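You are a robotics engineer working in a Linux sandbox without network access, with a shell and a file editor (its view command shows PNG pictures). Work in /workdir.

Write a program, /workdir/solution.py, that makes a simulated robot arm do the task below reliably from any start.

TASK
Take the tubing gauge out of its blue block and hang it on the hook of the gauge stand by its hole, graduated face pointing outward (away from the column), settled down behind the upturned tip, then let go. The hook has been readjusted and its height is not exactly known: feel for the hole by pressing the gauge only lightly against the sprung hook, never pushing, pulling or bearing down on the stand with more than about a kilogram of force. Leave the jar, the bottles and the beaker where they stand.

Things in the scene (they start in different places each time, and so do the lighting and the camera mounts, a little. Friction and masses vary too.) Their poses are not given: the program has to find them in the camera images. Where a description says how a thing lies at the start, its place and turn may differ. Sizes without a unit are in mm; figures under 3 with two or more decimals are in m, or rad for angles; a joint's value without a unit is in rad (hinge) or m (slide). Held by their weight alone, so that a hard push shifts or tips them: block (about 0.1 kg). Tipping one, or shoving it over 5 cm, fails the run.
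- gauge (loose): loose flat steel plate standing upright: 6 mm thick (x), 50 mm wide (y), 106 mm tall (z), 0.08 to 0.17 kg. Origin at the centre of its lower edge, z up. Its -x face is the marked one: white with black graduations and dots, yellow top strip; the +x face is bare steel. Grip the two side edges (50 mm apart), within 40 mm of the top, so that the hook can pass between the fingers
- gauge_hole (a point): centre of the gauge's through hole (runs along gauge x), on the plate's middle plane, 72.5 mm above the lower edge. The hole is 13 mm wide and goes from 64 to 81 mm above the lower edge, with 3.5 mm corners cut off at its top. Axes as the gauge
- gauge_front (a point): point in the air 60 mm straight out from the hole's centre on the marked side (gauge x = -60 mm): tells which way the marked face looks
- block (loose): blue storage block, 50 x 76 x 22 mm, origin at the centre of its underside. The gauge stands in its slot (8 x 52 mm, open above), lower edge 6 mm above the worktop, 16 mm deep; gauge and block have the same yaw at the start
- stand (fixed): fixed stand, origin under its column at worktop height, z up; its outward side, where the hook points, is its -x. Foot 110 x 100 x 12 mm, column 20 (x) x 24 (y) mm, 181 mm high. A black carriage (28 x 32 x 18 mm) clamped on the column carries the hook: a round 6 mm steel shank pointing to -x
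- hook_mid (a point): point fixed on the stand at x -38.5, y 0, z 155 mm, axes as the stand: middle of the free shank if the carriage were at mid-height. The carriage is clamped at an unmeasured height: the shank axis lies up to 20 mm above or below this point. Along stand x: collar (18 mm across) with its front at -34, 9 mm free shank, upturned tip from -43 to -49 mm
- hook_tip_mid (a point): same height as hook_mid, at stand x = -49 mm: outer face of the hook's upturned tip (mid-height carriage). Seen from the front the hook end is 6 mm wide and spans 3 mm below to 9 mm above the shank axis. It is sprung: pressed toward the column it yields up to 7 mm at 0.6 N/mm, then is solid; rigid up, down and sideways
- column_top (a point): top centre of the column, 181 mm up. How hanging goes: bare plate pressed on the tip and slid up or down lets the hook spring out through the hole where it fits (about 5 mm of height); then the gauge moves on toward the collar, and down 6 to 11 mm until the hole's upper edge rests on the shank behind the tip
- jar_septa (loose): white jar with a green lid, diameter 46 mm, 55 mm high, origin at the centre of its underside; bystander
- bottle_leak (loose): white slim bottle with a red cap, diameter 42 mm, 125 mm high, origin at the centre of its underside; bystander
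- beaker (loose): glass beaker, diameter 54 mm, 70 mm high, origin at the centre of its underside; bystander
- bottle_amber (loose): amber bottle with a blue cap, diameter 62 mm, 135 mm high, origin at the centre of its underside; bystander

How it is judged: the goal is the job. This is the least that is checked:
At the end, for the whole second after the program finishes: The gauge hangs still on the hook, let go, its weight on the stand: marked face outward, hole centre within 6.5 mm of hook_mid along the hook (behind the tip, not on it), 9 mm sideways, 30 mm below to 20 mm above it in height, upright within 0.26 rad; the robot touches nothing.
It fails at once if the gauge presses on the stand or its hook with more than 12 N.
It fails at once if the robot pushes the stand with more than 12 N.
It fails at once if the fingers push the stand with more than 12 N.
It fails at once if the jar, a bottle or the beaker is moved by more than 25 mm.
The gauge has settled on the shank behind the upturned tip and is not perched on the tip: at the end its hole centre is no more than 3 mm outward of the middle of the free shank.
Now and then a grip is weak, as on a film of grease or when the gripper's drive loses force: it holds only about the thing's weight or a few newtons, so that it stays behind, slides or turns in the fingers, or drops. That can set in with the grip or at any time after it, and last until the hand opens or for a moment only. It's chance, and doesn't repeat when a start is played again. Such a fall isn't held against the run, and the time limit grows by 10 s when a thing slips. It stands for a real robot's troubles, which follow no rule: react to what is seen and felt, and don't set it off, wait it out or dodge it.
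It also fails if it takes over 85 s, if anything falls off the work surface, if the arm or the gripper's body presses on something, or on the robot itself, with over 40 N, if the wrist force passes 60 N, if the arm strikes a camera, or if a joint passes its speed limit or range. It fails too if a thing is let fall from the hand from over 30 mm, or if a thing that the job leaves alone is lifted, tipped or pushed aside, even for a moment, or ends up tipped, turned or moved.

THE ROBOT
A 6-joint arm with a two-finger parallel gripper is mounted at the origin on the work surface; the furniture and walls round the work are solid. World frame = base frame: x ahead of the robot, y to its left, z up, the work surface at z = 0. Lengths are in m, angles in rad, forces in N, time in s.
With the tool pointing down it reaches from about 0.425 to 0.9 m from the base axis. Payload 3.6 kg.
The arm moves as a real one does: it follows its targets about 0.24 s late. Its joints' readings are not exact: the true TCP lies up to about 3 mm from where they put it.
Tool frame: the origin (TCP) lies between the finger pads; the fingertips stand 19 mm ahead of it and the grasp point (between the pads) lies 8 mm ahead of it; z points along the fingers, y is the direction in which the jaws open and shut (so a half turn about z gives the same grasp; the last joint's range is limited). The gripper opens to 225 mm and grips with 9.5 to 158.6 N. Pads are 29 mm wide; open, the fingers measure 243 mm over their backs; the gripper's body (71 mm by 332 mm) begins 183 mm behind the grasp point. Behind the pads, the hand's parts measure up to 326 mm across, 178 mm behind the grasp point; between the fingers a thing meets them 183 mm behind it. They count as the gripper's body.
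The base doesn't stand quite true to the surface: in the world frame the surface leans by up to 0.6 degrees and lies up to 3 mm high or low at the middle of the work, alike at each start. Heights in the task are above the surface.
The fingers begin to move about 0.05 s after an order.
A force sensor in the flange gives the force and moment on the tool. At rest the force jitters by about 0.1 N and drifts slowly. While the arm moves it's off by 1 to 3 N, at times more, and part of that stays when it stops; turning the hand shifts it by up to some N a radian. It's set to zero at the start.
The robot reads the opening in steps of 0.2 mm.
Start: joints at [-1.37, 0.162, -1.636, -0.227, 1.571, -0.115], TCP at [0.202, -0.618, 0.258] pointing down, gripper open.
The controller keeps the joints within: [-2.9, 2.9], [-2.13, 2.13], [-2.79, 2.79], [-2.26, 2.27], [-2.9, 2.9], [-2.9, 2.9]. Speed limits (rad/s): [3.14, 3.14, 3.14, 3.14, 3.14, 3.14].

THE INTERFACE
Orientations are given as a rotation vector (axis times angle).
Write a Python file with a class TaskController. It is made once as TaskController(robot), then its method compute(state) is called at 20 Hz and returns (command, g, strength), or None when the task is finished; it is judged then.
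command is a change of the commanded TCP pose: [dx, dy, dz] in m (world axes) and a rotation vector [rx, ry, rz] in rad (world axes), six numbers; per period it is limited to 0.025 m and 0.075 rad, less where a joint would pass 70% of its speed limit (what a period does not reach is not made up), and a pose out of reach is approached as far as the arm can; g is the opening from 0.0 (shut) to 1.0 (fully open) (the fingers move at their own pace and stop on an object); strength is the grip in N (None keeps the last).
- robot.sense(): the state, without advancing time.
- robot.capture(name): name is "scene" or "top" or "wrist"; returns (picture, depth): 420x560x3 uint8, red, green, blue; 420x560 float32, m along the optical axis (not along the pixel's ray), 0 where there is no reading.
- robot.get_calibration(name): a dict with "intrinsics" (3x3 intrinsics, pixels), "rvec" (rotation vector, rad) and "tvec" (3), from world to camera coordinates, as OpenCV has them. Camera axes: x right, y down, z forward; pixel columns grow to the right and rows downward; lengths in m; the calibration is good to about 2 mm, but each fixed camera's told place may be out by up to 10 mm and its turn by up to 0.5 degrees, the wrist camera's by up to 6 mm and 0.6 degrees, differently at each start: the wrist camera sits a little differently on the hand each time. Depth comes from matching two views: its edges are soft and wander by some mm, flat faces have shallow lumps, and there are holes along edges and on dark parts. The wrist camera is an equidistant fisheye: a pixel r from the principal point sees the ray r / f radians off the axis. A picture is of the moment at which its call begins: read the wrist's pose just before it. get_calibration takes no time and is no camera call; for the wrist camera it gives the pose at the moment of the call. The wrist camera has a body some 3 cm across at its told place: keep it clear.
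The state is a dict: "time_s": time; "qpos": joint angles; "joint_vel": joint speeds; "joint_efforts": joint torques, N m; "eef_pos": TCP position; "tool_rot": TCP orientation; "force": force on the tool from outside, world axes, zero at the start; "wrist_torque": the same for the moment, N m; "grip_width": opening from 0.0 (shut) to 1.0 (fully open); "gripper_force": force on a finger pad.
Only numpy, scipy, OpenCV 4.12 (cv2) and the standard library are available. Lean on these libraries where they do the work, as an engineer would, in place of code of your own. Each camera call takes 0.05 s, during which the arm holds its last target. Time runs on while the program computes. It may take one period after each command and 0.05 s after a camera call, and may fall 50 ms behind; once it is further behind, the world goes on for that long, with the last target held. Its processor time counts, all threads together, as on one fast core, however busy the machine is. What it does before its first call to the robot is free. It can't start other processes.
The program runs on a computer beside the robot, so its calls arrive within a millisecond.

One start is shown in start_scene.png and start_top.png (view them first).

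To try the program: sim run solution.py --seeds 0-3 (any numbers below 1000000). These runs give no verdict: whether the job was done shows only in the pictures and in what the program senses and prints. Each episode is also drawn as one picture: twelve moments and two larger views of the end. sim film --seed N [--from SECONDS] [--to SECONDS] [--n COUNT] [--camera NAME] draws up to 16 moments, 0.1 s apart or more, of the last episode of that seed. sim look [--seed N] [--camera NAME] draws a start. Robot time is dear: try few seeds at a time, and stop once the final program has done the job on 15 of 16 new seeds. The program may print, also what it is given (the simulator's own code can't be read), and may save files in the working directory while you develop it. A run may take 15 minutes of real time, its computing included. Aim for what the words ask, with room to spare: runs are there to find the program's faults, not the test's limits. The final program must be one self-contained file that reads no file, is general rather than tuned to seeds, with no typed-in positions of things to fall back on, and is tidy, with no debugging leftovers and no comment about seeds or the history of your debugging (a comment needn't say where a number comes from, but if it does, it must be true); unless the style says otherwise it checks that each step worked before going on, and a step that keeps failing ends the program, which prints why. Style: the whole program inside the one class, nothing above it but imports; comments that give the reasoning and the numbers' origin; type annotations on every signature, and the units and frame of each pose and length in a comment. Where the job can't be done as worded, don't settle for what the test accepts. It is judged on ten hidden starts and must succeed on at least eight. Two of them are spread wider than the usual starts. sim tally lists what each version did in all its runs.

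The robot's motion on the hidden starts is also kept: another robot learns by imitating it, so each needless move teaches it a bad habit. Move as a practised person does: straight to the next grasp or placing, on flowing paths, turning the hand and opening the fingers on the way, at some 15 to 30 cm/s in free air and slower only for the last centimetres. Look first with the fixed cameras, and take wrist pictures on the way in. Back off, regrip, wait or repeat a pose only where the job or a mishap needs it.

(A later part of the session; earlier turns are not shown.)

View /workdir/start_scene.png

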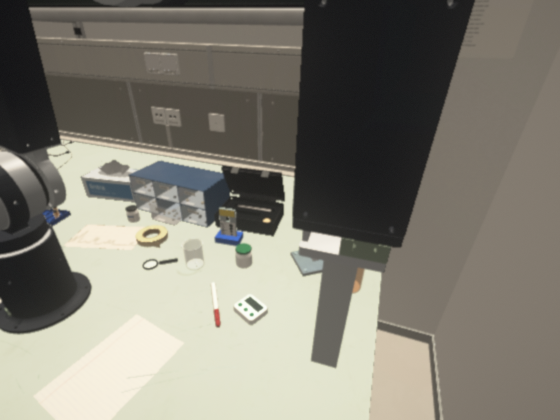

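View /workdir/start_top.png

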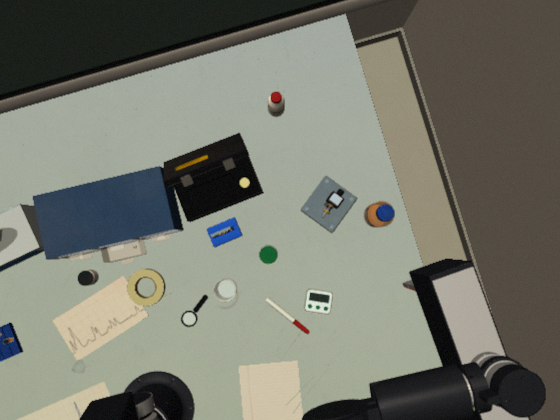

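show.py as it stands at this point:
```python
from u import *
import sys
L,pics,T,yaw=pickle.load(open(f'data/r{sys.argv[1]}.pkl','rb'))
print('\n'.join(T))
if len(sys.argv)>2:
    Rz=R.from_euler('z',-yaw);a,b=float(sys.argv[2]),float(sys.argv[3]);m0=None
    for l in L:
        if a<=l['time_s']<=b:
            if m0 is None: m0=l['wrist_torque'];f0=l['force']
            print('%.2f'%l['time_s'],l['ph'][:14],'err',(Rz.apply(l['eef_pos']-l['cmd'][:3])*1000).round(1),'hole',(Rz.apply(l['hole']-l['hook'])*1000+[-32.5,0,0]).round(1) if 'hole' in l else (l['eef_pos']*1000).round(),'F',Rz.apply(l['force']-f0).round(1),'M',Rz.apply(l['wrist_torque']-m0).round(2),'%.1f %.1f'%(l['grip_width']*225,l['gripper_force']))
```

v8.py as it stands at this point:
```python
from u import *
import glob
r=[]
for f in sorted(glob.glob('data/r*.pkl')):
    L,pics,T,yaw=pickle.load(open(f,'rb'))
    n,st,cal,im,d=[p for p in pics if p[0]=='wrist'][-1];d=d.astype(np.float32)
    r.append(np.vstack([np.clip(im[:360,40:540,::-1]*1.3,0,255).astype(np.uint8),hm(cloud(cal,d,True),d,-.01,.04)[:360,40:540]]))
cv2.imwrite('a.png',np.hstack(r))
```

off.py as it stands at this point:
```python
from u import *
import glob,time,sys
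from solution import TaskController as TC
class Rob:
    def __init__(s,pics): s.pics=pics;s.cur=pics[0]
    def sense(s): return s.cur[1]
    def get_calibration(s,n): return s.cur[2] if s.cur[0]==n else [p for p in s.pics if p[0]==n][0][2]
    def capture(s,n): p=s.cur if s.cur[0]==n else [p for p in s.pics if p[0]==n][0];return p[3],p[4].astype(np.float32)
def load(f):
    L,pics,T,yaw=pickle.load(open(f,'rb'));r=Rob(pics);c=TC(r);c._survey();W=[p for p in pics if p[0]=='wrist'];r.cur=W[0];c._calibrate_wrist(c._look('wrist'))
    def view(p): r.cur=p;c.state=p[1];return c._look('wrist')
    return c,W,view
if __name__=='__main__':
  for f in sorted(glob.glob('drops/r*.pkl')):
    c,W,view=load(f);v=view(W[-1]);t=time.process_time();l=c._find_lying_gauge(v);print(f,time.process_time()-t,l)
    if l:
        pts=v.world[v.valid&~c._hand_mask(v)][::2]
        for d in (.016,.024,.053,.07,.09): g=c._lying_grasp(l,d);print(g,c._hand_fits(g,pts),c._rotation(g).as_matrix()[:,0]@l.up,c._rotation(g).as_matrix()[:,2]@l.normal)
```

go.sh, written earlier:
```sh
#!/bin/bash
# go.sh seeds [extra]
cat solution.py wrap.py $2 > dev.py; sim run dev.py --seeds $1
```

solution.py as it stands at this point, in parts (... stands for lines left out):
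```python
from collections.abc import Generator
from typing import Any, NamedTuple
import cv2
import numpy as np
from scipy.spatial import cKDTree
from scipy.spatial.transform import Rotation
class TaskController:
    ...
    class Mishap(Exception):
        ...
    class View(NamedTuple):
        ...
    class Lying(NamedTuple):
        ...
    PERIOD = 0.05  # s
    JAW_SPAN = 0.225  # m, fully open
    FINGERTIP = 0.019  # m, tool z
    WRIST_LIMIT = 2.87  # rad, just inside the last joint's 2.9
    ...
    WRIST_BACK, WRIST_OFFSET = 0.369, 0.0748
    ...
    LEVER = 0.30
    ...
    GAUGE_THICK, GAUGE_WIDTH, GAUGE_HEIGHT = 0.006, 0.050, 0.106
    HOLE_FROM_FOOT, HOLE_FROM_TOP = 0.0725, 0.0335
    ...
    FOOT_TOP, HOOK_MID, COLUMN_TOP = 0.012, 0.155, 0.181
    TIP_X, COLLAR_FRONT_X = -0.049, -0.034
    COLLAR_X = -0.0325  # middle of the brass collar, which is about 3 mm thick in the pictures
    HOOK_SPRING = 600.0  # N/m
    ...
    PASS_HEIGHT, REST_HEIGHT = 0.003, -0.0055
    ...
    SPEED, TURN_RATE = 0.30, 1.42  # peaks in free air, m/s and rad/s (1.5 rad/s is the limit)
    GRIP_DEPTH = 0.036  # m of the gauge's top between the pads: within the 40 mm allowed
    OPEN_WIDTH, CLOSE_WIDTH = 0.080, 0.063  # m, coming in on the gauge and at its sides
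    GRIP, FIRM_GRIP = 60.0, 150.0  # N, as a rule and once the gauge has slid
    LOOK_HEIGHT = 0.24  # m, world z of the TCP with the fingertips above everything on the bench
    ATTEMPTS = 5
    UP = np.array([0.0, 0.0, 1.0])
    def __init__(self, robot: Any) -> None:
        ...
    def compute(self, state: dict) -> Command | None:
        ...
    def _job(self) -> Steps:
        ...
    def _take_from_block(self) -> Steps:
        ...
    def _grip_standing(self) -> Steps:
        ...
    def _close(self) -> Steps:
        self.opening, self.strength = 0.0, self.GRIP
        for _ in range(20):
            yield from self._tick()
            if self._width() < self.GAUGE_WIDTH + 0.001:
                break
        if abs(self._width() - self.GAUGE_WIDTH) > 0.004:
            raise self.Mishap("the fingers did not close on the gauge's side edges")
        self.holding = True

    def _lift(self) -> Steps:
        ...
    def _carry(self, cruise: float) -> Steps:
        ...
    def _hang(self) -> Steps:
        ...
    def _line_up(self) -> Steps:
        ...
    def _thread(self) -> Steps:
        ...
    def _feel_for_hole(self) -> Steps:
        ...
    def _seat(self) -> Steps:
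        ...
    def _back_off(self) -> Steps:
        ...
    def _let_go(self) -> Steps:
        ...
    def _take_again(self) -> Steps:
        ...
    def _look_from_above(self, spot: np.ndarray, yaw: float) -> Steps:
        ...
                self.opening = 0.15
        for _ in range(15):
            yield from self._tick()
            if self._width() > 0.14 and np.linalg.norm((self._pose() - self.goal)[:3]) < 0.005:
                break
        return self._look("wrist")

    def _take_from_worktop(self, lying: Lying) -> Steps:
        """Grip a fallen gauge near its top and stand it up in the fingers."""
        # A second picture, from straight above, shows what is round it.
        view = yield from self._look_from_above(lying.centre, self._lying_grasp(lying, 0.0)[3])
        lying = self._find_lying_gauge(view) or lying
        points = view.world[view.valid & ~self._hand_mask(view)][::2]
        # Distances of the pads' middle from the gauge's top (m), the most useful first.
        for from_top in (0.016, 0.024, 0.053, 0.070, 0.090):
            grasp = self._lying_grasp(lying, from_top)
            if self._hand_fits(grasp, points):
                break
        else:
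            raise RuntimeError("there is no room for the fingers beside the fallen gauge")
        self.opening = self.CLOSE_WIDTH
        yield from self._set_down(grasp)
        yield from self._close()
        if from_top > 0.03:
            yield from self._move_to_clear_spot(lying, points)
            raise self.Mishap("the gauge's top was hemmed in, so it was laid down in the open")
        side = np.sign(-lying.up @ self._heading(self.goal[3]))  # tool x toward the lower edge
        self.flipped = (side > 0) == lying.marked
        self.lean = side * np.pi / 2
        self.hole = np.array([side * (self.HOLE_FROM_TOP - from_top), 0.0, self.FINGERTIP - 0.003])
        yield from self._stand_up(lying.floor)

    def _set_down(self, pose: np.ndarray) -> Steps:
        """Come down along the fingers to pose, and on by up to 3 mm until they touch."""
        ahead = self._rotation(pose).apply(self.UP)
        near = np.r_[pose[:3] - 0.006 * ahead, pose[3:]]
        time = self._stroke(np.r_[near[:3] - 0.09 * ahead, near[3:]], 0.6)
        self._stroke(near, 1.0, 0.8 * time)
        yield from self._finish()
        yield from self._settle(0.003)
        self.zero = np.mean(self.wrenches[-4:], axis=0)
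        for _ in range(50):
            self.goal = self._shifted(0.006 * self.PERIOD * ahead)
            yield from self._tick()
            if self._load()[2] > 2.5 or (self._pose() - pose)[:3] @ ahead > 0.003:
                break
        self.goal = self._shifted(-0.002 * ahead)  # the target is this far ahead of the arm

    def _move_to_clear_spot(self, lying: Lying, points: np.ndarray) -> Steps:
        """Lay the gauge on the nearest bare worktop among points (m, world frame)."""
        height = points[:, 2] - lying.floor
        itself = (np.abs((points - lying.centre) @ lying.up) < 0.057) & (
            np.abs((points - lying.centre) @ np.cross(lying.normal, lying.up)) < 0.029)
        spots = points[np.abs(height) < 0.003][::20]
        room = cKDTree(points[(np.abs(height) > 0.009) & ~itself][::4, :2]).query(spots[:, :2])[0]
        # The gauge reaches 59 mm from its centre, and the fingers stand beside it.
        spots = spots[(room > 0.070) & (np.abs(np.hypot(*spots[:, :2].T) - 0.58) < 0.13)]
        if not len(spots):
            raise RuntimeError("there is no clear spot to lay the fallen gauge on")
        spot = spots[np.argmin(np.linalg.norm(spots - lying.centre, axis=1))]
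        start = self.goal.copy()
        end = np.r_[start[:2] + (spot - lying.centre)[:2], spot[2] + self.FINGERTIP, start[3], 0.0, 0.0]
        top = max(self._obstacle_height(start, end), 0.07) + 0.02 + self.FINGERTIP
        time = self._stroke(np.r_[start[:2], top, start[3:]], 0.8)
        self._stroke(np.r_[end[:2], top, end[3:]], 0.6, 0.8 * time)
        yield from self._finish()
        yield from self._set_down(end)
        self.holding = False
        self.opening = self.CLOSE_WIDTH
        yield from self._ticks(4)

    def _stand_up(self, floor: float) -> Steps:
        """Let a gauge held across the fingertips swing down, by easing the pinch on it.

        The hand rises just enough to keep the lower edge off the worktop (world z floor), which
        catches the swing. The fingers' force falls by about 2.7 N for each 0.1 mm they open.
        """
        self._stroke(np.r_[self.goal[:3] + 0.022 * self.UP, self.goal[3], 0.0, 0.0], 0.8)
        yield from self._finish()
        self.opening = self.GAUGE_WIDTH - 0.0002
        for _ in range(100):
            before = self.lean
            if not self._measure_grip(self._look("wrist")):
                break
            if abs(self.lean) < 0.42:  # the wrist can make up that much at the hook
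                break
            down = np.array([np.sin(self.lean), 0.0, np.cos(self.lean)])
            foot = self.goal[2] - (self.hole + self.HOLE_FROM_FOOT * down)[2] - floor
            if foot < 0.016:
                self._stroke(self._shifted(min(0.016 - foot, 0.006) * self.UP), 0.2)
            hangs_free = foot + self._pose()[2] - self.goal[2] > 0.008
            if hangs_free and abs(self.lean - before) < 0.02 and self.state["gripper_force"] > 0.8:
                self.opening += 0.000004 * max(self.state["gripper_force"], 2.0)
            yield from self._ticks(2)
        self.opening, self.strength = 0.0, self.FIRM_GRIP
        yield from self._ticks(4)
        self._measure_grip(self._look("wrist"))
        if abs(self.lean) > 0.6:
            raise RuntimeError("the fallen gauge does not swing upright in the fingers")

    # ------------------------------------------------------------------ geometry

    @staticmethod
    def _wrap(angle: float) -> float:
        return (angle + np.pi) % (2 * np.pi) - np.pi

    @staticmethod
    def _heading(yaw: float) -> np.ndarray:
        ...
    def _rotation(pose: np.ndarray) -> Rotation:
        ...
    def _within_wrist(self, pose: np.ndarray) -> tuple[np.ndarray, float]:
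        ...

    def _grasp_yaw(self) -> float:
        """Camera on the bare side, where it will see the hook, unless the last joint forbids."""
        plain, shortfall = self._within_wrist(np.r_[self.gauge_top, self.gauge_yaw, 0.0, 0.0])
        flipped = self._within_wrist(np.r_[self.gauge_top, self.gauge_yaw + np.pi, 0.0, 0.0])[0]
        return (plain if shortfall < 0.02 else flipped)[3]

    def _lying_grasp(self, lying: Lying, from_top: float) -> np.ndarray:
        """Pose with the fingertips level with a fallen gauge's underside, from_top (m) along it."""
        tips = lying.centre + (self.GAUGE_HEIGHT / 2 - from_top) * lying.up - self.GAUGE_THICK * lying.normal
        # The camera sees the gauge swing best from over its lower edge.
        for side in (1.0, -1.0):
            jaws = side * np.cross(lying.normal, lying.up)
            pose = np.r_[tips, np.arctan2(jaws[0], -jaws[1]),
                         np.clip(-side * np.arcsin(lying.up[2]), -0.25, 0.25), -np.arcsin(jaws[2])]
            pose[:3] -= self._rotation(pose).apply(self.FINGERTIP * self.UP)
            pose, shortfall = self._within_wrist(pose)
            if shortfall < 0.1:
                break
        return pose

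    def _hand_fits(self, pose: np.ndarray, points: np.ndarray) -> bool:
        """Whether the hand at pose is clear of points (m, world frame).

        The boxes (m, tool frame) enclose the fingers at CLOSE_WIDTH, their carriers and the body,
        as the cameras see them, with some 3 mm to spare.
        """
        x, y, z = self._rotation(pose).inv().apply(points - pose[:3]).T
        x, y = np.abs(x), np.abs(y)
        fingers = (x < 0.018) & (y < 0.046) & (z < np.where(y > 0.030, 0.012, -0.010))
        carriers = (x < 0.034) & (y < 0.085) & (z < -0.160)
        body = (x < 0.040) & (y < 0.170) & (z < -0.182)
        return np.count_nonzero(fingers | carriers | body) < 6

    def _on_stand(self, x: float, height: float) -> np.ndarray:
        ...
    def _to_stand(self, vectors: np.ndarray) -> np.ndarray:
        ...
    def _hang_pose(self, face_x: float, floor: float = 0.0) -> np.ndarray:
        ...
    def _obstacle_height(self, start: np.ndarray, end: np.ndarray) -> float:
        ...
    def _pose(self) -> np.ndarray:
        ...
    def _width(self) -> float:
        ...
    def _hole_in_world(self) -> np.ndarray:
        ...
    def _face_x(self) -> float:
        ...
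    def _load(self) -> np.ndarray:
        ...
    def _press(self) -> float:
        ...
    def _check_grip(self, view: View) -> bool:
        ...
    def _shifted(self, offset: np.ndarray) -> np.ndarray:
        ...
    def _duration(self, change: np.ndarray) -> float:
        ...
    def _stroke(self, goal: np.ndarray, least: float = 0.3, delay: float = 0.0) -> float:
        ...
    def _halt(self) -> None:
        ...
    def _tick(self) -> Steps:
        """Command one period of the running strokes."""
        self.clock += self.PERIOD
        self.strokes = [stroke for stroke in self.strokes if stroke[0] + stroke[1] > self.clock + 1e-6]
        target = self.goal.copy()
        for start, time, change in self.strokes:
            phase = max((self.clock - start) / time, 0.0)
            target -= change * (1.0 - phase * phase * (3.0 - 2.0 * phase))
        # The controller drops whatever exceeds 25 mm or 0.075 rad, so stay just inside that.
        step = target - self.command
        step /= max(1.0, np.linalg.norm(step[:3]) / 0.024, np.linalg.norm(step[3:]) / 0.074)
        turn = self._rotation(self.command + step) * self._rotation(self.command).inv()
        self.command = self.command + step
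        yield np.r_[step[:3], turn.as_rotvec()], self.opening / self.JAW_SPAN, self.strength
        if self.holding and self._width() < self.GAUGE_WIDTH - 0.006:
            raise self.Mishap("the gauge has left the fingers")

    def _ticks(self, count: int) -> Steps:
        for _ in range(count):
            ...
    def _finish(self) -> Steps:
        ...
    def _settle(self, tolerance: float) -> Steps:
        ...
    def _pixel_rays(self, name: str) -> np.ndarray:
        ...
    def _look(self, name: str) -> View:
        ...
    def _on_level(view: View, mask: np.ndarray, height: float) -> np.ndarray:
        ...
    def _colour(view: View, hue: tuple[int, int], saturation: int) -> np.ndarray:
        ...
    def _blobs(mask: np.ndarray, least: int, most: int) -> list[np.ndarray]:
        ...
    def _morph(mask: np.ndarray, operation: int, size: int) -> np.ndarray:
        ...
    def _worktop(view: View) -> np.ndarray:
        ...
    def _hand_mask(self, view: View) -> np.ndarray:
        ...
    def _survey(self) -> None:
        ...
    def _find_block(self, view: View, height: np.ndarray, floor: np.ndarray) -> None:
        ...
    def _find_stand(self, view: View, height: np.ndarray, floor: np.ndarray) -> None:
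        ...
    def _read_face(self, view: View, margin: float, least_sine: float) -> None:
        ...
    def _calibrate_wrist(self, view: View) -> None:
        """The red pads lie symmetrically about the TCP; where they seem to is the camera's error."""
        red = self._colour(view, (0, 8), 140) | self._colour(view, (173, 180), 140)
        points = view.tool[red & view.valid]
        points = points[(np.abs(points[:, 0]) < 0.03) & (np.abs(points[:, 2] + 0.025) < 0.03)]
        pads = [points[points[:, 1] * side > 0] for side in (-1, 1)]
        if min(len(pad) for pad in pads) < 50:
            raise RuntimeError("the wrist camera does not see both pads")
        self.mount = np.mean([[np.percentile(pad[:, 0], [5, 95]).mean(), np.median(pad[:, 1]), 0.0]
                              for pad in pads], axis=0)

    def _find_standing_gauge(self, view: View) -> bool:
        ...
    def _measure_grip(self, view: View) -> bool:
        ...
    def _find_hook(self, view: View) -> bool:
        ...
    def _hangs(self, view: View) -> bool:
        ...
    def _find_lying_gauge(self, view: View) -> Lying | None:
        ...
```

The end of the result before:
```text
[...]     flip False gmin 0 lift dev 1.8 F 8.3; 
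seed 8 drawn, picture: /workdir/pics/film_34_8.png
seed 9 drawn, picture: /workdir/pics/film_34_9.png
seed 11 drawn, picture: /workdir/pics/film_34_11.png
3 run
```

```bash
cd /workdir; python3 show.py 380442 9.3 12.7 | awk '$1>5 && $1<20' | cut -c1-190 | sed 's/_take_again\///'; python3 v8.py
```

View /workdir/pics/film_34_8.png

View /workdir/a.png

```text
5.30 grip False 0.0 50.0
5.30 hook True [ 403.3 -439.9  157.7]
5.40 PHASE _look_from_above
6.30 gauge False [ 391.7 -210.1  106.4] -1.684 at [ 0.2  0.2 -0.9 -0.9 -0.1 -0.9]
6.30 lying Lying(centre=array([ 4.49119184e-01, -2.93921929e-01,  3.91627572e-04]), up=array([ 0.80925521, -0.5874264 , -0.00602557]), normal=array([0.01401128, 0.00904618, 0.999861  ], dtyp
6.30 PHASE _take_from_worktop/_look_from_above
7.25 lying Lying(centre=array([ 0.44740466, -0.29602946,  0.00174387]), up=array([ 0.80614842, -0.59170072, -0.00383537]), normal=array([0.01588809, 0.01516597, 0.9997588 ], dtype=float32), 
7.25 PHASE _take_from_worktop/_set_down
9.90 PHASE _take_from_worktop/_close
10.10 PHASE _take_from_worktop/_stand_up
10.90 grip True [-16.6   0.   19.3] -1.57 60.0 49.3
11.05 grip True [-20.3   0.   19.5] 1.583 15.4 50.2
11.20 grip True [-17.2   0.   19.7] -1.546 10.4 50.3
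11.35 grip True [-16.6   0.   19.7] -1.541 10.3 50.3
11.50 grip True [-16.3   0.   19.7] -1.539 9.8 50.3
11.65 grip True [-16.3   0.   19.7] -1.536 9.1 50.3
11.80 grip True [-19.7   0.   19.9] 1.607 8.5 50.3
11.95 grip True [-20.   0.  20.] 1.609 8.4 50.3
12.10 grip True [-19.9   0.   20. ] 1.613 7.9 50.3
12.25 grip True [-19.9   0.   20.1] 1.615 7.4 50.3
12.40 grip False 0.0 50.3
12.60 PHASE _look_from_above
14.05 gauge False [ 391.7 -210.1  106.4] -1.684 at [ 0.  -0.2 -0.9 -0.   0.7 -0.1]
14.05 lying Lying(centre=array([ 0.44713046, -0.30024875,  0.00215591]), up=array([ 0.80637834, -0.59138782, -0.00380531]), normal=array([0.01151152, 0.00926253, 0.9998909 ], dtype=float32),
14.05 PHASE _take_from_worktop/_look_from_above
14.70 lying Lying(centre=array([ 0.44851967, -0.29970668,  0.00181556]), up=array([ 0.80576883, -0.59221208, -0.00463401]), normal=array([0.01508171, 0.01269691, 0.99980575], dtype=float32),
14.70 PHASE _take_from_worktop/_set_down
17.30 PHASE _take_from_worktop/_close
17.50 PHASE _take_from_worktop/_stand_up
18.30 grip True [-16.9   0.   19.2] -1.568 60.0 49.3
18.45 grip True [-20.3   0.   19.5] 1.584 12.8 50.0
18.60 grip True [-17.2   0.   19.7] -1.54 7.8 50.2
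18.75 grip True [-17.3   0.   19.6] -1.539 7.7 50.2
18.90 grip True [-17.3   0.   19.7] -1.537 7.3 50.2
19.05 grip True [-17.7   0.   19.8] -1.536 6.4 50.3
19.20 grip False 0.0 50.2
19.40 PHASE _look_from_above
9.30 _t err [0.8 1.3 2.4] hole [ -50.6  142.8 -152.8] F [0. 0. 0.] M [0. 0. 0.] 63.0 0.0
9.35 _t err [0.7 1.2 2.4] hole [ -50.8  142.7 -153.2] F [-0.  1. -0.] M [0.09 0.01 0.  ] 63.0 0.0
9.40 _t err [0.6 1.  2.4] hole [ -50.9  142.5 -153.4] F [-0.5  0.3  0. ] M [ 0.01 -0.01  0.  ] 63.0 0.0
9.45 _t err [0.5 0.8 2.3] hole [ -50.9  142.3 -153.8] F [-0.7  0.2  0.1] M [-0.   -0.01  0.01] 63.0 0.0
9.50 _t err [0.4 0.6 2.3] hole [ -51.   142.1 -154.1] F [-0.2 -0.3 -0.6] M [-0.02 -0.   -0.  ] 63.0 0.0
9.55 _t err [0.4 0.4 2.3] hole [ -51.1  141.9 -154.4] F [-0.7 -0.2 -0.5] M [0.   0.   0.01] 63.0 0.0
9.60 _t err [0.4 0.3 2.3] hole [ -51.1  141.8 -154.7] F [-0.6  0.  -0.2] M [-0.   -0.01 -0.01] 63.0 0.0
9.65 _t err [0.3 0.2 2.3] hole [ -51.1  141.7 -155.1] F [-0.2  0.3  0. ] M [ 0.   -0.01  0.01] 63.0 0.0
9.70 _t err [0.3 0.1 2.3] hole [ -51.2  141.6 -155.4] F [-0.4 -0.   0.2] M [-0.   -0.01  0.02] 63.0 0.0
9.75 _t err [0.3 0.1 2.2] hole [ -51.2  141.5 -155.7] F [-1.3  0.4  0.6] M [ 0.02 -0.02  0.02] 63.0 0.0
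9.80 _t err [ 0.3 -0.2  2.2] hole [ -51.2  141.3 -156. ] F [-0.8  0.   0.6] M [-0.   -0.01  0.01] 63.0 0.0
9.85 _t err [ 0.3 -0.3  2.2] hole [ -51.2  141.2 -156.3] F [-1.4  0.1  2.1] M [0.15 0.07 0.02] 63.0 1.1
9.90 _t err [ 0.3 -0.3  0.1] hole [ -51.1  141.2 -156.4] F [-14.5  -1.   21.4] M [0.48 4.76 0.42] 63.0 10.5
9.95 _t err [ 0.4 -0.3  0.1] hole [ -51.1  141.2 -156.4] F [-21.6  -1.6  31.8] M [0.62 7.21 0.64] 63.0 15.7
10.00 _t err [ 0.3  0.9 -0. ] hole [ -51.2  142.4 -156.5] F [-15.4  16.6  21. ] M [6.44 4.98 0.39] 60.1 11.2
10.05 _t err [0.4 0.8 0.1] hole [ -51.   142.4 -156.5] F [-0.5  4.7  2.5] M [ 1.09 -0.08  0.03] 54.6 1.2
10.10 _t err [ 0.4  0.5 -0.2] hole [ -67.6  141.4 -155.2] F [-0.7  2.4  2.9] M [ 1.04 -0.04  0.02] 49.5 60.5
10.15 _t err [ 0.4  0.5 -0.9] hole [ -67.7  141.4 -155.3] F [-1.   3.3  3. ] M [ 1.12 -0.03  0.04] 49.3 60.2
10.20 _t err [ 0.4  0.5 -2. ] hole [ -67.6  141.4 -155.2] F [-0.9  3.1  3.1] M [ 1.14 -0.03  0.03] 49.3 60.2
10.25 _t err [ 0.4  0.5 -3.4] hole [ -67.7  141.4 -155.2] F [-0.9  2.9  3.1] M [ 1.15 -0.03  0.03] 49.3 60.2
10.30 _t err [ 0.4  0.5 -5. ] hole [ -67.6  141.4 -155.2] F [-0.7  3.2  3.1] M [ 1.15 -0.03  0.03] 49.3 60.2
10.35 _t err [ 0.4  0.5 -6.9] hole [ -67.7  141.4 -155.3] F [-0.4  4.6  4.2] M [ 1.46 -0.16  0.01] 49.3 60.1
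10.40 _t err [ 0.2  0.3 -8.9] hole [ -67.9  141.1 -155.3] F [3.7 4.3 7.1] M [ 1.49 -1.59 -0.07] 49.3 61.1
10.45 _t err [ -0.7  -0.2 -10.9] hole [ -68.8  140.7 -155.2] F [3.  1.8 2.3] M [ 0.71 -1.31 -0.07] 49.3 61.2
10.50 _t err [ -2.   -0.7 -12.9] hole [ -70.1  140.2 -155. ] F [ 0.3  0.8 -2.1] M [-0.01 -0.08  0.01] 49.3 60.0
10.55 _t err [ -3.3  -1.3 -14.2] hole [ -71.5  139.7 -154.4] F [ 0.1  0.  -3.2] M [ 0.02 -0.02 -0.01] 49.3 60.0
10.60 _t err [ -4.2  -1.9 -14.8] hole [ -72.4  139.1 -153. ] F [-0.8  0.1 -3. ] M [0.02 0.13 0.01] 49.3 60.0
10.65 _t err [ -4.2  -2.3 -14.3] hole [ -72.4  138.7 -150.9] F [-1.2 -1.  -2. ] M [-0.08  0.02 -0.  ] 49.3 60.0
10.70 _t err [ -3.4  -2.  -13.1] hole [ -71.6  139.  -148.3] F [ 0.3 -0.1 -1.2] M [-0.02 -0.04 -0.01] 49.3 60.0
10.75 _t err [ -2.5  -1.6 -11.4] hole [ -70.6  139.4 -145.6] F [ 0.1 -0.5 -1.3] M [-0.   -0.07  0.01] 49.3 60.0
10.80 _t err [-1.8 -1.3 -9.5] hole [ -69.9  139.8 -143. ] F [ 0.  -0.2 -1.6] M [-0.03 -0.07  0.02] 49.3 60.0
10.85 _t err [-1.2 -1.1 -7.5] hole [ -69.3  140.  -140.8] F [ 0.1 -1.1 -1.4] M [-0.06 -0.05 -0.01] 49.3 60.0
10.90 _t err [-0.8 -0.9 -5.5] hole [ -68.   140.2 -142.1] F [-0.5 -0.4 -1.8] M [-0.05 -0.05 -0.01] 49.3 60.0
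11.00 _t err [-0.3 -0.7 -2.6] hole [ -67.5  140.5 -139.2] F [-0.1 -0.3 -0.8] M [-0.05 -0.02  0.01] 49.3 60.0
11.05 _t err [-0.1 -0.6 -1.6] hole [ -71.   140.5 -138.4] F [ 0.3 -1.2 -0.7] M [-0.06 -0.02 -0.  ] 50.2 15.4
11.15 _t err [ 0.  -0.4 -0.5] hole [ -70.9  140.7 -137.3] F [-0.6 -0.5 -1.9] M [-0.07 -0.03 -0.  ] 50.3 10.5
11.20 _t err [ 0.  -0.4 -0.2] hole [ -67.7  140.8 -137.2] F [-0.1 -0.5 -2. ] M [-0.06 -0.02  0.  ] 50.3 10.4
11.30 _t err [ 0.1 -0.3  0.1] hole [ -67.7  140.9 -136.9] F [ 0.4 -0.4 -1.8] M [-0.08 -0.02  0.01] 50.3 10.3
11.35 _t err [ 0.1 -0.3  0.2] hole [ -67.1  141.  -136.8] F [ 0.2 -0.1 -1.6] M [-0.07 -0.03 -0.01] 50.3 10.3
11.45 _t err [ 0.1 -0.2  0.4] hole [ -67.   141.  -136.7] F [ 0.4 -0.4 -1.8] M [-0.07 -0.01  0.01] 50.3 10.3
11.50 _t err [ 0.2 -0.2  0.4] hole [ -66.7  141.  -136.6] F [ 0.3 -0.4 -1.9] M [-0.07 -0.02  0.  ] 50.3 9.8
11.60 _t err [ 0.2 -0.2  0.4] hole [ -66.6  141.  -136.6] F [ 0.4 -0.2 -1.9] M [-0.09 -0.01 -0.  ] 50.3 9.6
11.65 _t err [ 0.2 -0.2  0.5] hole [ -66.7  141.1 -136.6] F [ 0.6 -0.4 -1.8] M [-0.07 -0.02 -0.  ] 50.3 9.1
11.75 _t err [ 0.2 -0.2  0.5] hole [ -66.7  141.1 -136.6] F [ 0.6 -0.6 -2.1] M [-0.07 -0.02  0.  ] 50.3 9.0
11.80 _t err [ 0.2 -0.2  0.5] hole [ -70.1  140.9 -136.8] F [ 0.4 -0.3 -2. ] M [-0.08 -0.01 -0.  ] 50.3 8.5
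11.90 _t err [ 0.2 -0.2  0.5] hole [ -70.1  140.9 -136.8] F [ 0.4 -0.3 -1.9] M [-0.07 -0.01  0.02] 50.3 8.4
11.95 _t err [ 0.2 -0.2  0.5] hole [ -70.3  140.9 -136.8] F [ 0.4 -0.2 -1.7] M [-0.08 -0.    0.01] 50.3 8.4
12.05 _t err [ 0.2 -0.2  0.5] hole [ -70.3  140.9 -136.8] F [ 0.6  0.  -2. ] M [-0.08 -0.02  0.  ] 50.3 8.4
12.10 _t err [ 0.2 -0.2  0.5] hole [ -70.2  140.9 -136.8] F [ 0.1 -0.5 -1.9] M [-0.08 -0.02  0.  ] 50.3 7.9
12.20 _t err [ 0.2 -0.2  0.5] hole [ -70.2  140.9 -136.8] F [ 0.5 -0.3 -1.7] M [-0.08  0.   -0.  ] 50.3 7.8
12.25 _t err [ 0.2 -0.2  0.5] hole [ -70.2  140.9 -136.9] F [ 0.4 -0.4 -1.8] M [-0.08 -0.02 -0.  ] 50.3 7.4
12.35 _t err [ 0.2 -0.2  0.5] hole [ -70.2  140.9 -136.9] F [ 0.6 -0.2 -1.2] M [-0.07  0.05 -0.  ] 50.3 1.7
12.40 _t err [ 0.2 -0.2  0.5] hole [ -70.2  140.9 -136.9] F [ 0.7 -0.3 -0.9] M [-0.06  0.03  0.  ] 50.3 0.0
12.50 _t err [ 0.2 -0.2  0.5] hole [ -70.2  140.9 -136.9] F [ 0.5 -0.3 -1.1] M [-0.07  0.01  0.01] 50.3 0.0
12.55 _t err [ 0.2 -0.2  0.5] hole [ -70.2  140.9 -136.9] F [ 0.4  0.2 -0.8] M [-0.05  0.03 -0.02] 47.3 0.0
12.60 _l err [ 0.2 -0.2 -0.9] hole [ -70.2  140.9 -136.9] F [ 0.4 -0.2 -0.9] M [-0.06  0.03 -0.02] 41.9 0.0
12.65 _l err [ 0.2 -0.2 -5.1] hole [ -70.2  140.9 -136.9] F [ 0.2  0.  -0.9] M [-0.04  0.04  0.  ] 35.5 0.0
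12.70 _l err [  0.2  -0.2 -11.6] hole [ -70.2  140.9 -136.9] F [ 1. -1. -2.] M [-0.12 -0.02  0.01] 38.5 0.0
```

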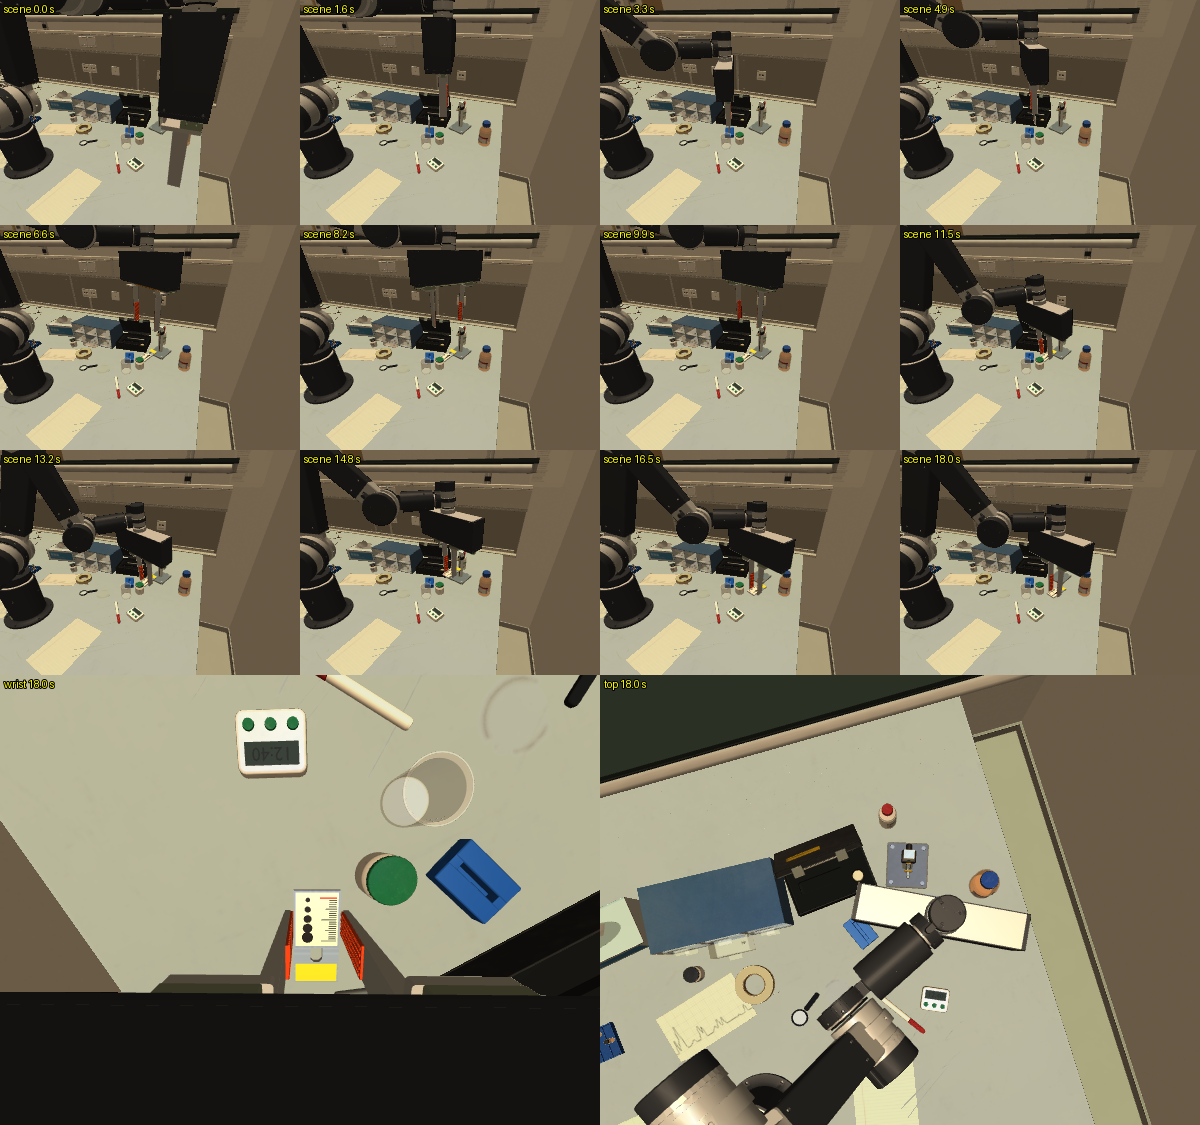

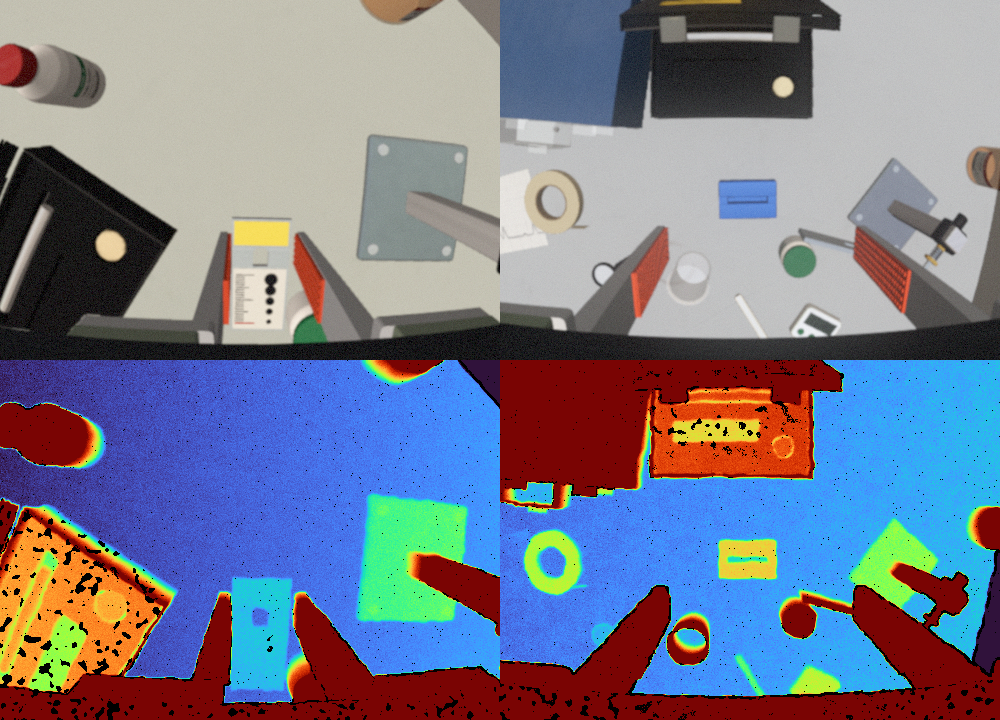

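```bash
cd /workdir; cat > v10.py <<'E'
from off import *
def padtop(c,v):
    red=c._colour(v,(0,8),140)|c._colour(v,(173,180),140);p=v.tool[red&v.valid];p=p[(np.abs(p[:,0])<.03)&(np.abs(p[:,2]+.04)<.07)]
    return np.array([np.percentile(p[p[:,1]*s>0,2],3) for s in(-1,1)])*1000
for f in sorted(glob.glob('data/r*.pkl')+glob.glob('drops/r*.pkl')):
    c,W,view=load(f);print(f,padtop(c,view(W[0])))
    L=pickle.load(open(f,'rb'))[0]
    print([ (round(l['eef_pos'][2]*1000,2)) for a,l in zip(L,L[1:]) if 'set_down' in a['ph'] and 'close' in l['ph']])
o=[]
for i in range(8):
    D=pickle.load(open(f'data/d{i}.pkl','rb'));r=Rob([(n,D['st'])+D[n] for n in('wrist','top','scene')]);c=TC(r);v=c._look('wrist');fl=c._worktop(v);o.append(padtop(c,v).mean());print(padtop(c,v),1000*fl[200,150])
print(np.mean(o))
E
python3 v10.py; python3 show.py 380442 | grep lying | cut -c1-100;python3 show.py 380442 | grep -o 'floor=.*'
```

```text
data/r380442.pkl [-80.8521 -82.1227]
[np.float64(18.53), np.float64(18.46), np.float64(18.51), np.float64(18.42)]
data/r411431.pkl [-85.2824 -85.2136]
[]
drops/r380442.pkl [-80.8521 -82.1227]
[]
drops/r411431.pkl [-85.2824 -85.2136]
[]
drops/r423355.pkl [-84.3853 -85.3724]
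[]
[-86.7736 -84.376 ] 3.3545187
[-82.7007 -83.3372] -2.3059866
[-84.6243 -83.2368] -1.2730466
[-87.1517 -85.7455] 3.0728014
[-79.498  -78.6767] -5.5790277
[-82.0444 -82.0353] -2.1476107
[-85.3443 -85.5428] 0.41377452
[-88.1047 -86.4771] 2.8536286
-84.10432
6.30 lying Lying(centre=array([ 4.49119184e-01, -2.93921929e-01,  3.91627572e-04]), up=array([ 0.809
7.25 lying Lying(centre=array([ 0.44740466, -0.29602946,  0.00174387]), up=array([ 0.80614842, -0.59
14.05 lying Lying(centre=array([ 0.44713046, -0.30024875,  0.00215591]), up=array([ 0.80637834, -0.5
14.70 lying Lying(centre=array([ 0.44851967, -0.29970668,  0.00181556]), up=array([ 0.80576883, -0.5
20.85 lying Lying(centre=array([ 0.44910808, -0.30297251,  0.00211885]), up=array([ 0.81527789, -0.5
21.50 lying Lying(centre=array([ 0.4492228 , -0.30340113,  0.00185283]), up=array([ 0.79541733, -0.6
27.25 lying Lying(centre=array([ 0.44841887, -0.30784275,  0.0022224 ]), up=array([ 0.79572492, -0.6
27.90 lying Lying(centre=array([ 0.44876972, -0.30646461,  0.00187183]), up=array([ 0.80642466, -0.5
floor=-0.005870559252798557)
floor=-0.004455602262169123)
floor=-0.004135513678193092)
floor=-0.0043556587770581245)
floor=-0.0041092922911047935)
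floor=-0.004350551404058933)
floor=-0.004070945084095001)
floor=-0.0043732598423957825)
```

```bash
cd /workdir; python3 - <<'E'
s=open('solution.py').read()
a=s.index("    def _take_from_worktop");b=s.index("    # ------------------------------------------------------------------ geometry")
s=s[:a]+'''    def _take_from_worktop(self, lying: Lying) -> Steps:
        """Pinch a fallen gauge near its top with a corner of the pads, and stand it up."""
        for moved in (False, True):
            # A picture from straight above it shows what stands round it.
            view = yield from self._look_from_above(lying.centre, self._flat_grasp(lying, 0.0)[3])
            lying = self._find_lying_gauge(view)
            if lying is None:
                raise self.Mishap("the fallen gauge is not seen from above")
            points = view.world[view.valid & ~self._hand_mask(view)][::2]
            grasp = self._corner_grasp(lying, points)
            if grasp is not None:
                break
            if moved:
                raise self.Mishap("the gauge still lies awkwardly")
            lying = yield from self._move_to_clear_spot(lying, points)
        yield from self._come_down(grasp)
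        yield from self._close()
        self.flipped = lying.marked  # the upper face ends up toward the camera
        yield from self._stand_up(lying.floor)

    def _come_down(self, pose: np.ndarray) -> Steps:
        """Bring the fingers down to a pose at the worktop, the last 8 mm slowly and guarded."""
        self.opening = self.opening if self.holding else self.CLOSE_WIDTH
        time = self._stroke(pose + np.r_[0.11 * self.UP, 0.0, 0.0, 0.0], 0.6)
        self._stroke(self._shifted(-0.102 * self.UP), 0.9, 0.8 * time)
        yield from self._finish()
        yield from self._settle(0.006)
        self.zero = np.mean(self.wrenches[-3:], axis=0)
        self._stroke(pose, 1.0)
        for _ in range(28):
            yield from self._tick()
            if self._load()[2] > 4.0:
                self._halt()
                self.goal[2] = self._pose()[2] + 0.001
                break

    def _move_to_clear_spot(self, lying: Lying, points: np.ndarray) -> Steps:
        """Lay the gauge where the corner grasp fits among points (m, world); returns how it lies."""
        grasps = [self._flat_grasp(lying, along) for along in (0.0, -0.018, 0.018, -0.036, 0.036)]
        grasp = next((pose for pose in grasps if self._hand_fits(pose, points)), None)
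        if grasp is None:
            raise RuntimeError("there is no room for the fingers beside the fallen gauge")
        offsets = points - lying.centre
        points = points[(np.abs(offsets @ lying.up) > 0.057) | (np.abs(offsets @ lying.normal) > 0.008)
                        | (np.abs(offsets @ np.cross(lying.normal, lying.up)) > 0.029)]
        laid = self._clear_spot(lying, points)
        # The hand keeps its place along the gauge, and lets it go 2 mm above the worktop.
        end = self._flat_grasp(laid, (grasp[:3] - lying.centre) @ lying.up,
                               np.sign(-lying.up @ self._heading(grasp[3])))
        end[2] += 0.002
        yield from self._come_down(grasp)
        yield from self._close()
        self._stroke(np.r_[grasp[:2], end[2] + 0.11, grasp[3:]], 0.9)
        yield from self._ticks(14)
        yield from self._come_down(end)
        self.holding, self.opening = False, self.CLOSE_WIDTH
        yield from self._ticks(4)
        return laid

    def _stand_up(self, floor: float) -> Steps:
        """Let the gauge swing down about the pads' corners, by easing the pinch on it.

        The hand rises just enough to keep the lower edge off the worktop (world z floor), which
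        catches the swing. The fingers' force falls by about 2.7 N for each 0.1 mm they open.
        """
        self._stroke(self._shifted(0.016 * self.UP), 0.7)
        yield from self._finish()
        self.opening = self.GAUGE_WIDTH - 0.0003
        self.lean = np.pi / 2 - self.goal[4]
        for _ in range(80):
            before = self.lean
            if not self._measure_grip(self._look("wrist")) or self.lean < 0.2:
                break
            down = np.array([np.sin(self.lean), 0.0, np.cos(self.lean)])
            # Height of the lower edge over the worktop (m) once the hand is at its goal.
            foot = self.goal[2] + self._rotation(self.goal).apply(self.hole + self.HOLE_FROM_FOOT * down)[2] - floor
            if foot < 0.018:
                self._stroke(self._shifted(min(0.018 - foot, 0.008) * self.UP), 0.2)
            hangs_free = foot + self._pose()[2] - self.goal[2] > 0.008
            if hangs_free and before - self.lean < 0.015 and self.state["gripper_force"] > 1.5:
                self.opening += 0.000004 * self.state["gripper_force"]  # a tenth of the force
            yield from self._ticks(2)
        self.opening, self.strength = 0.0, self.FIRM_GRIP
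        yield from self._ticks(4)
        if not self._measure_grip(self._look("wrist")) or self.lean > 0.5:  # more than the arm can tilt
            raise self.Mishap("the fallen gauge does not swing upright in the fingers")

'''+s[b:]
a=s.index("    def _lying_grasp");b=s.index("    def _hand_fits")
s=s[:a]+'''    def _across(self, lying: Lying, side: float, tilt: float) -> np.ndarray:
        """Yaw, pitch and roll with the jaws across a fallen gauge and tilted toward its top.

        With side +1 the camera is over the gauge's lower edge, with -1 over its top.
        """
        jaws = side * np.cross(lying.normal, lying.up)
        pitch = np.clip(side * (tilt - np.arcsin(lying.up[2])), -0.5, 0.5)
        return np.array([np.arctan2(jaws[0], -jaws[1]), pitch, -np.arcsin(jaws[2])])

    def _flat_grasp(self, lying: Lying, along: float, side: float = 0.0) -> np.ndarray:
        """Pose with the fingertips flat, 1.2 mm above a fallen gauge's underside.

        They are along (m) from its middle toward its top. With no side given, the nearer is taken.
        """
        tips = lying.centre + along * lying.up - (self.GAUGE_THICK - 0.0012) * lying.normal
        options = []
        for way in (side,) if side else (1.0, -1.0):
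            pose = np.r_[tips, self._across(lying, way, 0.0)]
            pose[:3] -= self._rotation(pose).apply(self.FINGERTIP * self.UP)
            pose, shortfall = self._within_wrist(pose)
            options.append((abs(pose[3] - self.goal[3]) + 100 * shortfall, pose))
        return options[int(np.argmin([cost for cost, _ in options]))][1]

    def _corner_grasp(self, lying: Lying, points: np.ndarray) -> np.ndarray | None:
        """Pose that holds a fallen gauge by a corner of each pad, if one fits among points.

        Tilted by 0.4 rad, the pads touch it over only some 12 mm, which makes a pivot 16 mm
        from its top. The camera is over the lower edge, from where it sees the whole swing.
        """
        corner = (lying.centre + (self.GAUGE_HEIGHT / 2 - 0.016) * lying.up
                  - (self.GAUGE_THICK - 0.0008) * lying.normal)
        pose = np.r_[corner, self._across(lying, 1.0, 0.4)]
        pose[:3] -= self._rotation(pose).apply([-0.0145, 0.0, self.FINGERTIP])  # pads are 29 mm wide
        pose, shortfall = self._within_wrist(pose)
        wrist = pose[:3] - self._rotation(pose).apply(self.WRIST_BACK * self.UP)
        reachable = shortfall == 0 and 0.45 < np.hypot(*wrist[:2]) < 0.88
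        return pose if reachable and self._hand_fits(pose, points) else None

    def _clear_spot(self, lying: Lying, points: np.ndarray) -> Lying:
        """The nearest way to lay the gauge among points (m, world) that allows the corner grasp."""
        height = points[:, 2] - lying.floor
        spots = points[np.abs(height) < 0.004][::60]
        things = points[height > 0.008]
        # The gauge reaches 59 mm from its centre, and the fingers stand beside it.
        spots = spots[cKDTree(things[::3, :2]).query(spots[:, :2])[0] > 0.068]
        spots = spots[np.abs(np.hypot(*spots[:, :2].T) - 0.6) < 0.15]  # well within reach
        for spot in spots[np.argsort(np.linalg.norm(spots - lying.centre, axis=1))][:40]:
            # Its top points outward and aside: straight out, the last joint is at its limit.
            ups = [self._heading(np.arctan2(spot[1], spot[0]) + turn) for turn in (-1.3, -0.7, 0.7, 1.3)]
            for index in np.argsort([-up @ lying.up for up in ups]):
                laid = self.Lying(spot + self.GAUGE_THICK * self.UP, ups[index], self.UP, lying.marked, spot[2])
                if self._corner_grasp(laid, things) is not None:
                    return laid
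        raise RuntimeError("there is no clear spot to lay the fallen gauge on")

'''+s[b:]
s=s.replace('''        points = points[(np.abs(points[:, 0]) < 0.03) & (np.abs(points[:, 2] + 0.025) < 0.03)]
''','''        points = points[(np.abs(points[:, 0]) < 0.03) & (np.abs(points[:, 2] + 0.04) < 0.07)]
''')
s=s.replace('''        self.mount = np.mean([[np.percentile(pad[:, 0], [5, 95]).mean(), np.median(pad[:, 1]), 0.0]
                              for pad in pads], axis=0)
''','''        for pad in pads:
            front = pad[pad[:, 2] > -0.055]  # nearest to where the gauge will be
            # The pads' rear ends lie at tool z -85 mm, as checked by touching the worktop.
            self.mount += np.array([np.percentile(front[:, 0], [5, 95]).mean(), np.median(front[:, 1]),
                                    np.percentile(pad[:, 2], 3) + 0.085]) / 2
''')
s=s.replace('''        if self.holding and self._width() < self.GAUGE_WIDTH - 0.006:
            raise self.Mishap("the gauge has left the fingers")
''','''        if self.holding and self._width() < self.GAUGE_WIDTH - 0.006:
            raise self.Mishap("the gauge has left the fingers")
        if self.holding and self.opening == 0.0 and self.state["gripper_force"] < 0.5 * self.GRIP:
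            self.strength = self.FIRM_GRIP  # the drive is losing force
''')
s=s.replace("            if self._width() < self.GAUGE_WIDTH + 0.001:\n                break\n","            if self._width() < self.GAUGE_WIDTH + 0.001 and self.state[\"gripper_force\"] > 1.0:\n                break\n")
open('solution.py','w').write(s)
E
rm -f data/r*; ./go.sh 11 x2.py | grep -v -e printed | sed 's/_take_again\///g;s/_take_from_worktop/W/g';python3 show.py 380442  | awk '$1>5 && $1<40' | cut -c1-120 | sed 's/_take_again\///'
```

```text
seed 11: stopped at 40.85 s: the arm or the gripper's body pressed on something with over 40 N (arm wrist2 on reagent_shelf_c1) (40.85 s)
  peaks (forces smoothed over 0.04 s; joint_speed as a share of its limit): {'wrist_N': 19.44, 'joint_speed': 0.5}
    Mishap: the gauge has left the fingers.
    HANGS False
    Mishap: the gauge still lies awkwardly.
    HANGS False
    Mishap: the gauge has left the fingers.
    HANGS False
    Mishap: the gauge has left the fingers.
seed 11 drawn, picture: /workdir/pics/film_35_11.png
1 run
Traceback (most recent call last):
  File "/workdir/show.py", line 3, in <module>
    L,pics,T,yaw=pickle.load(open(f'data/r{sys.argv[1]}.pkl','rb'))
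                             ~~~~^^^^^^^^^^^^^^^^^^^^^^^^^^^^^^^^^
FileNotFoundError: [Errno 2] No such file or directory: 'data/r380442.pkl'
```

View /workdir/pics/film_35_11.png

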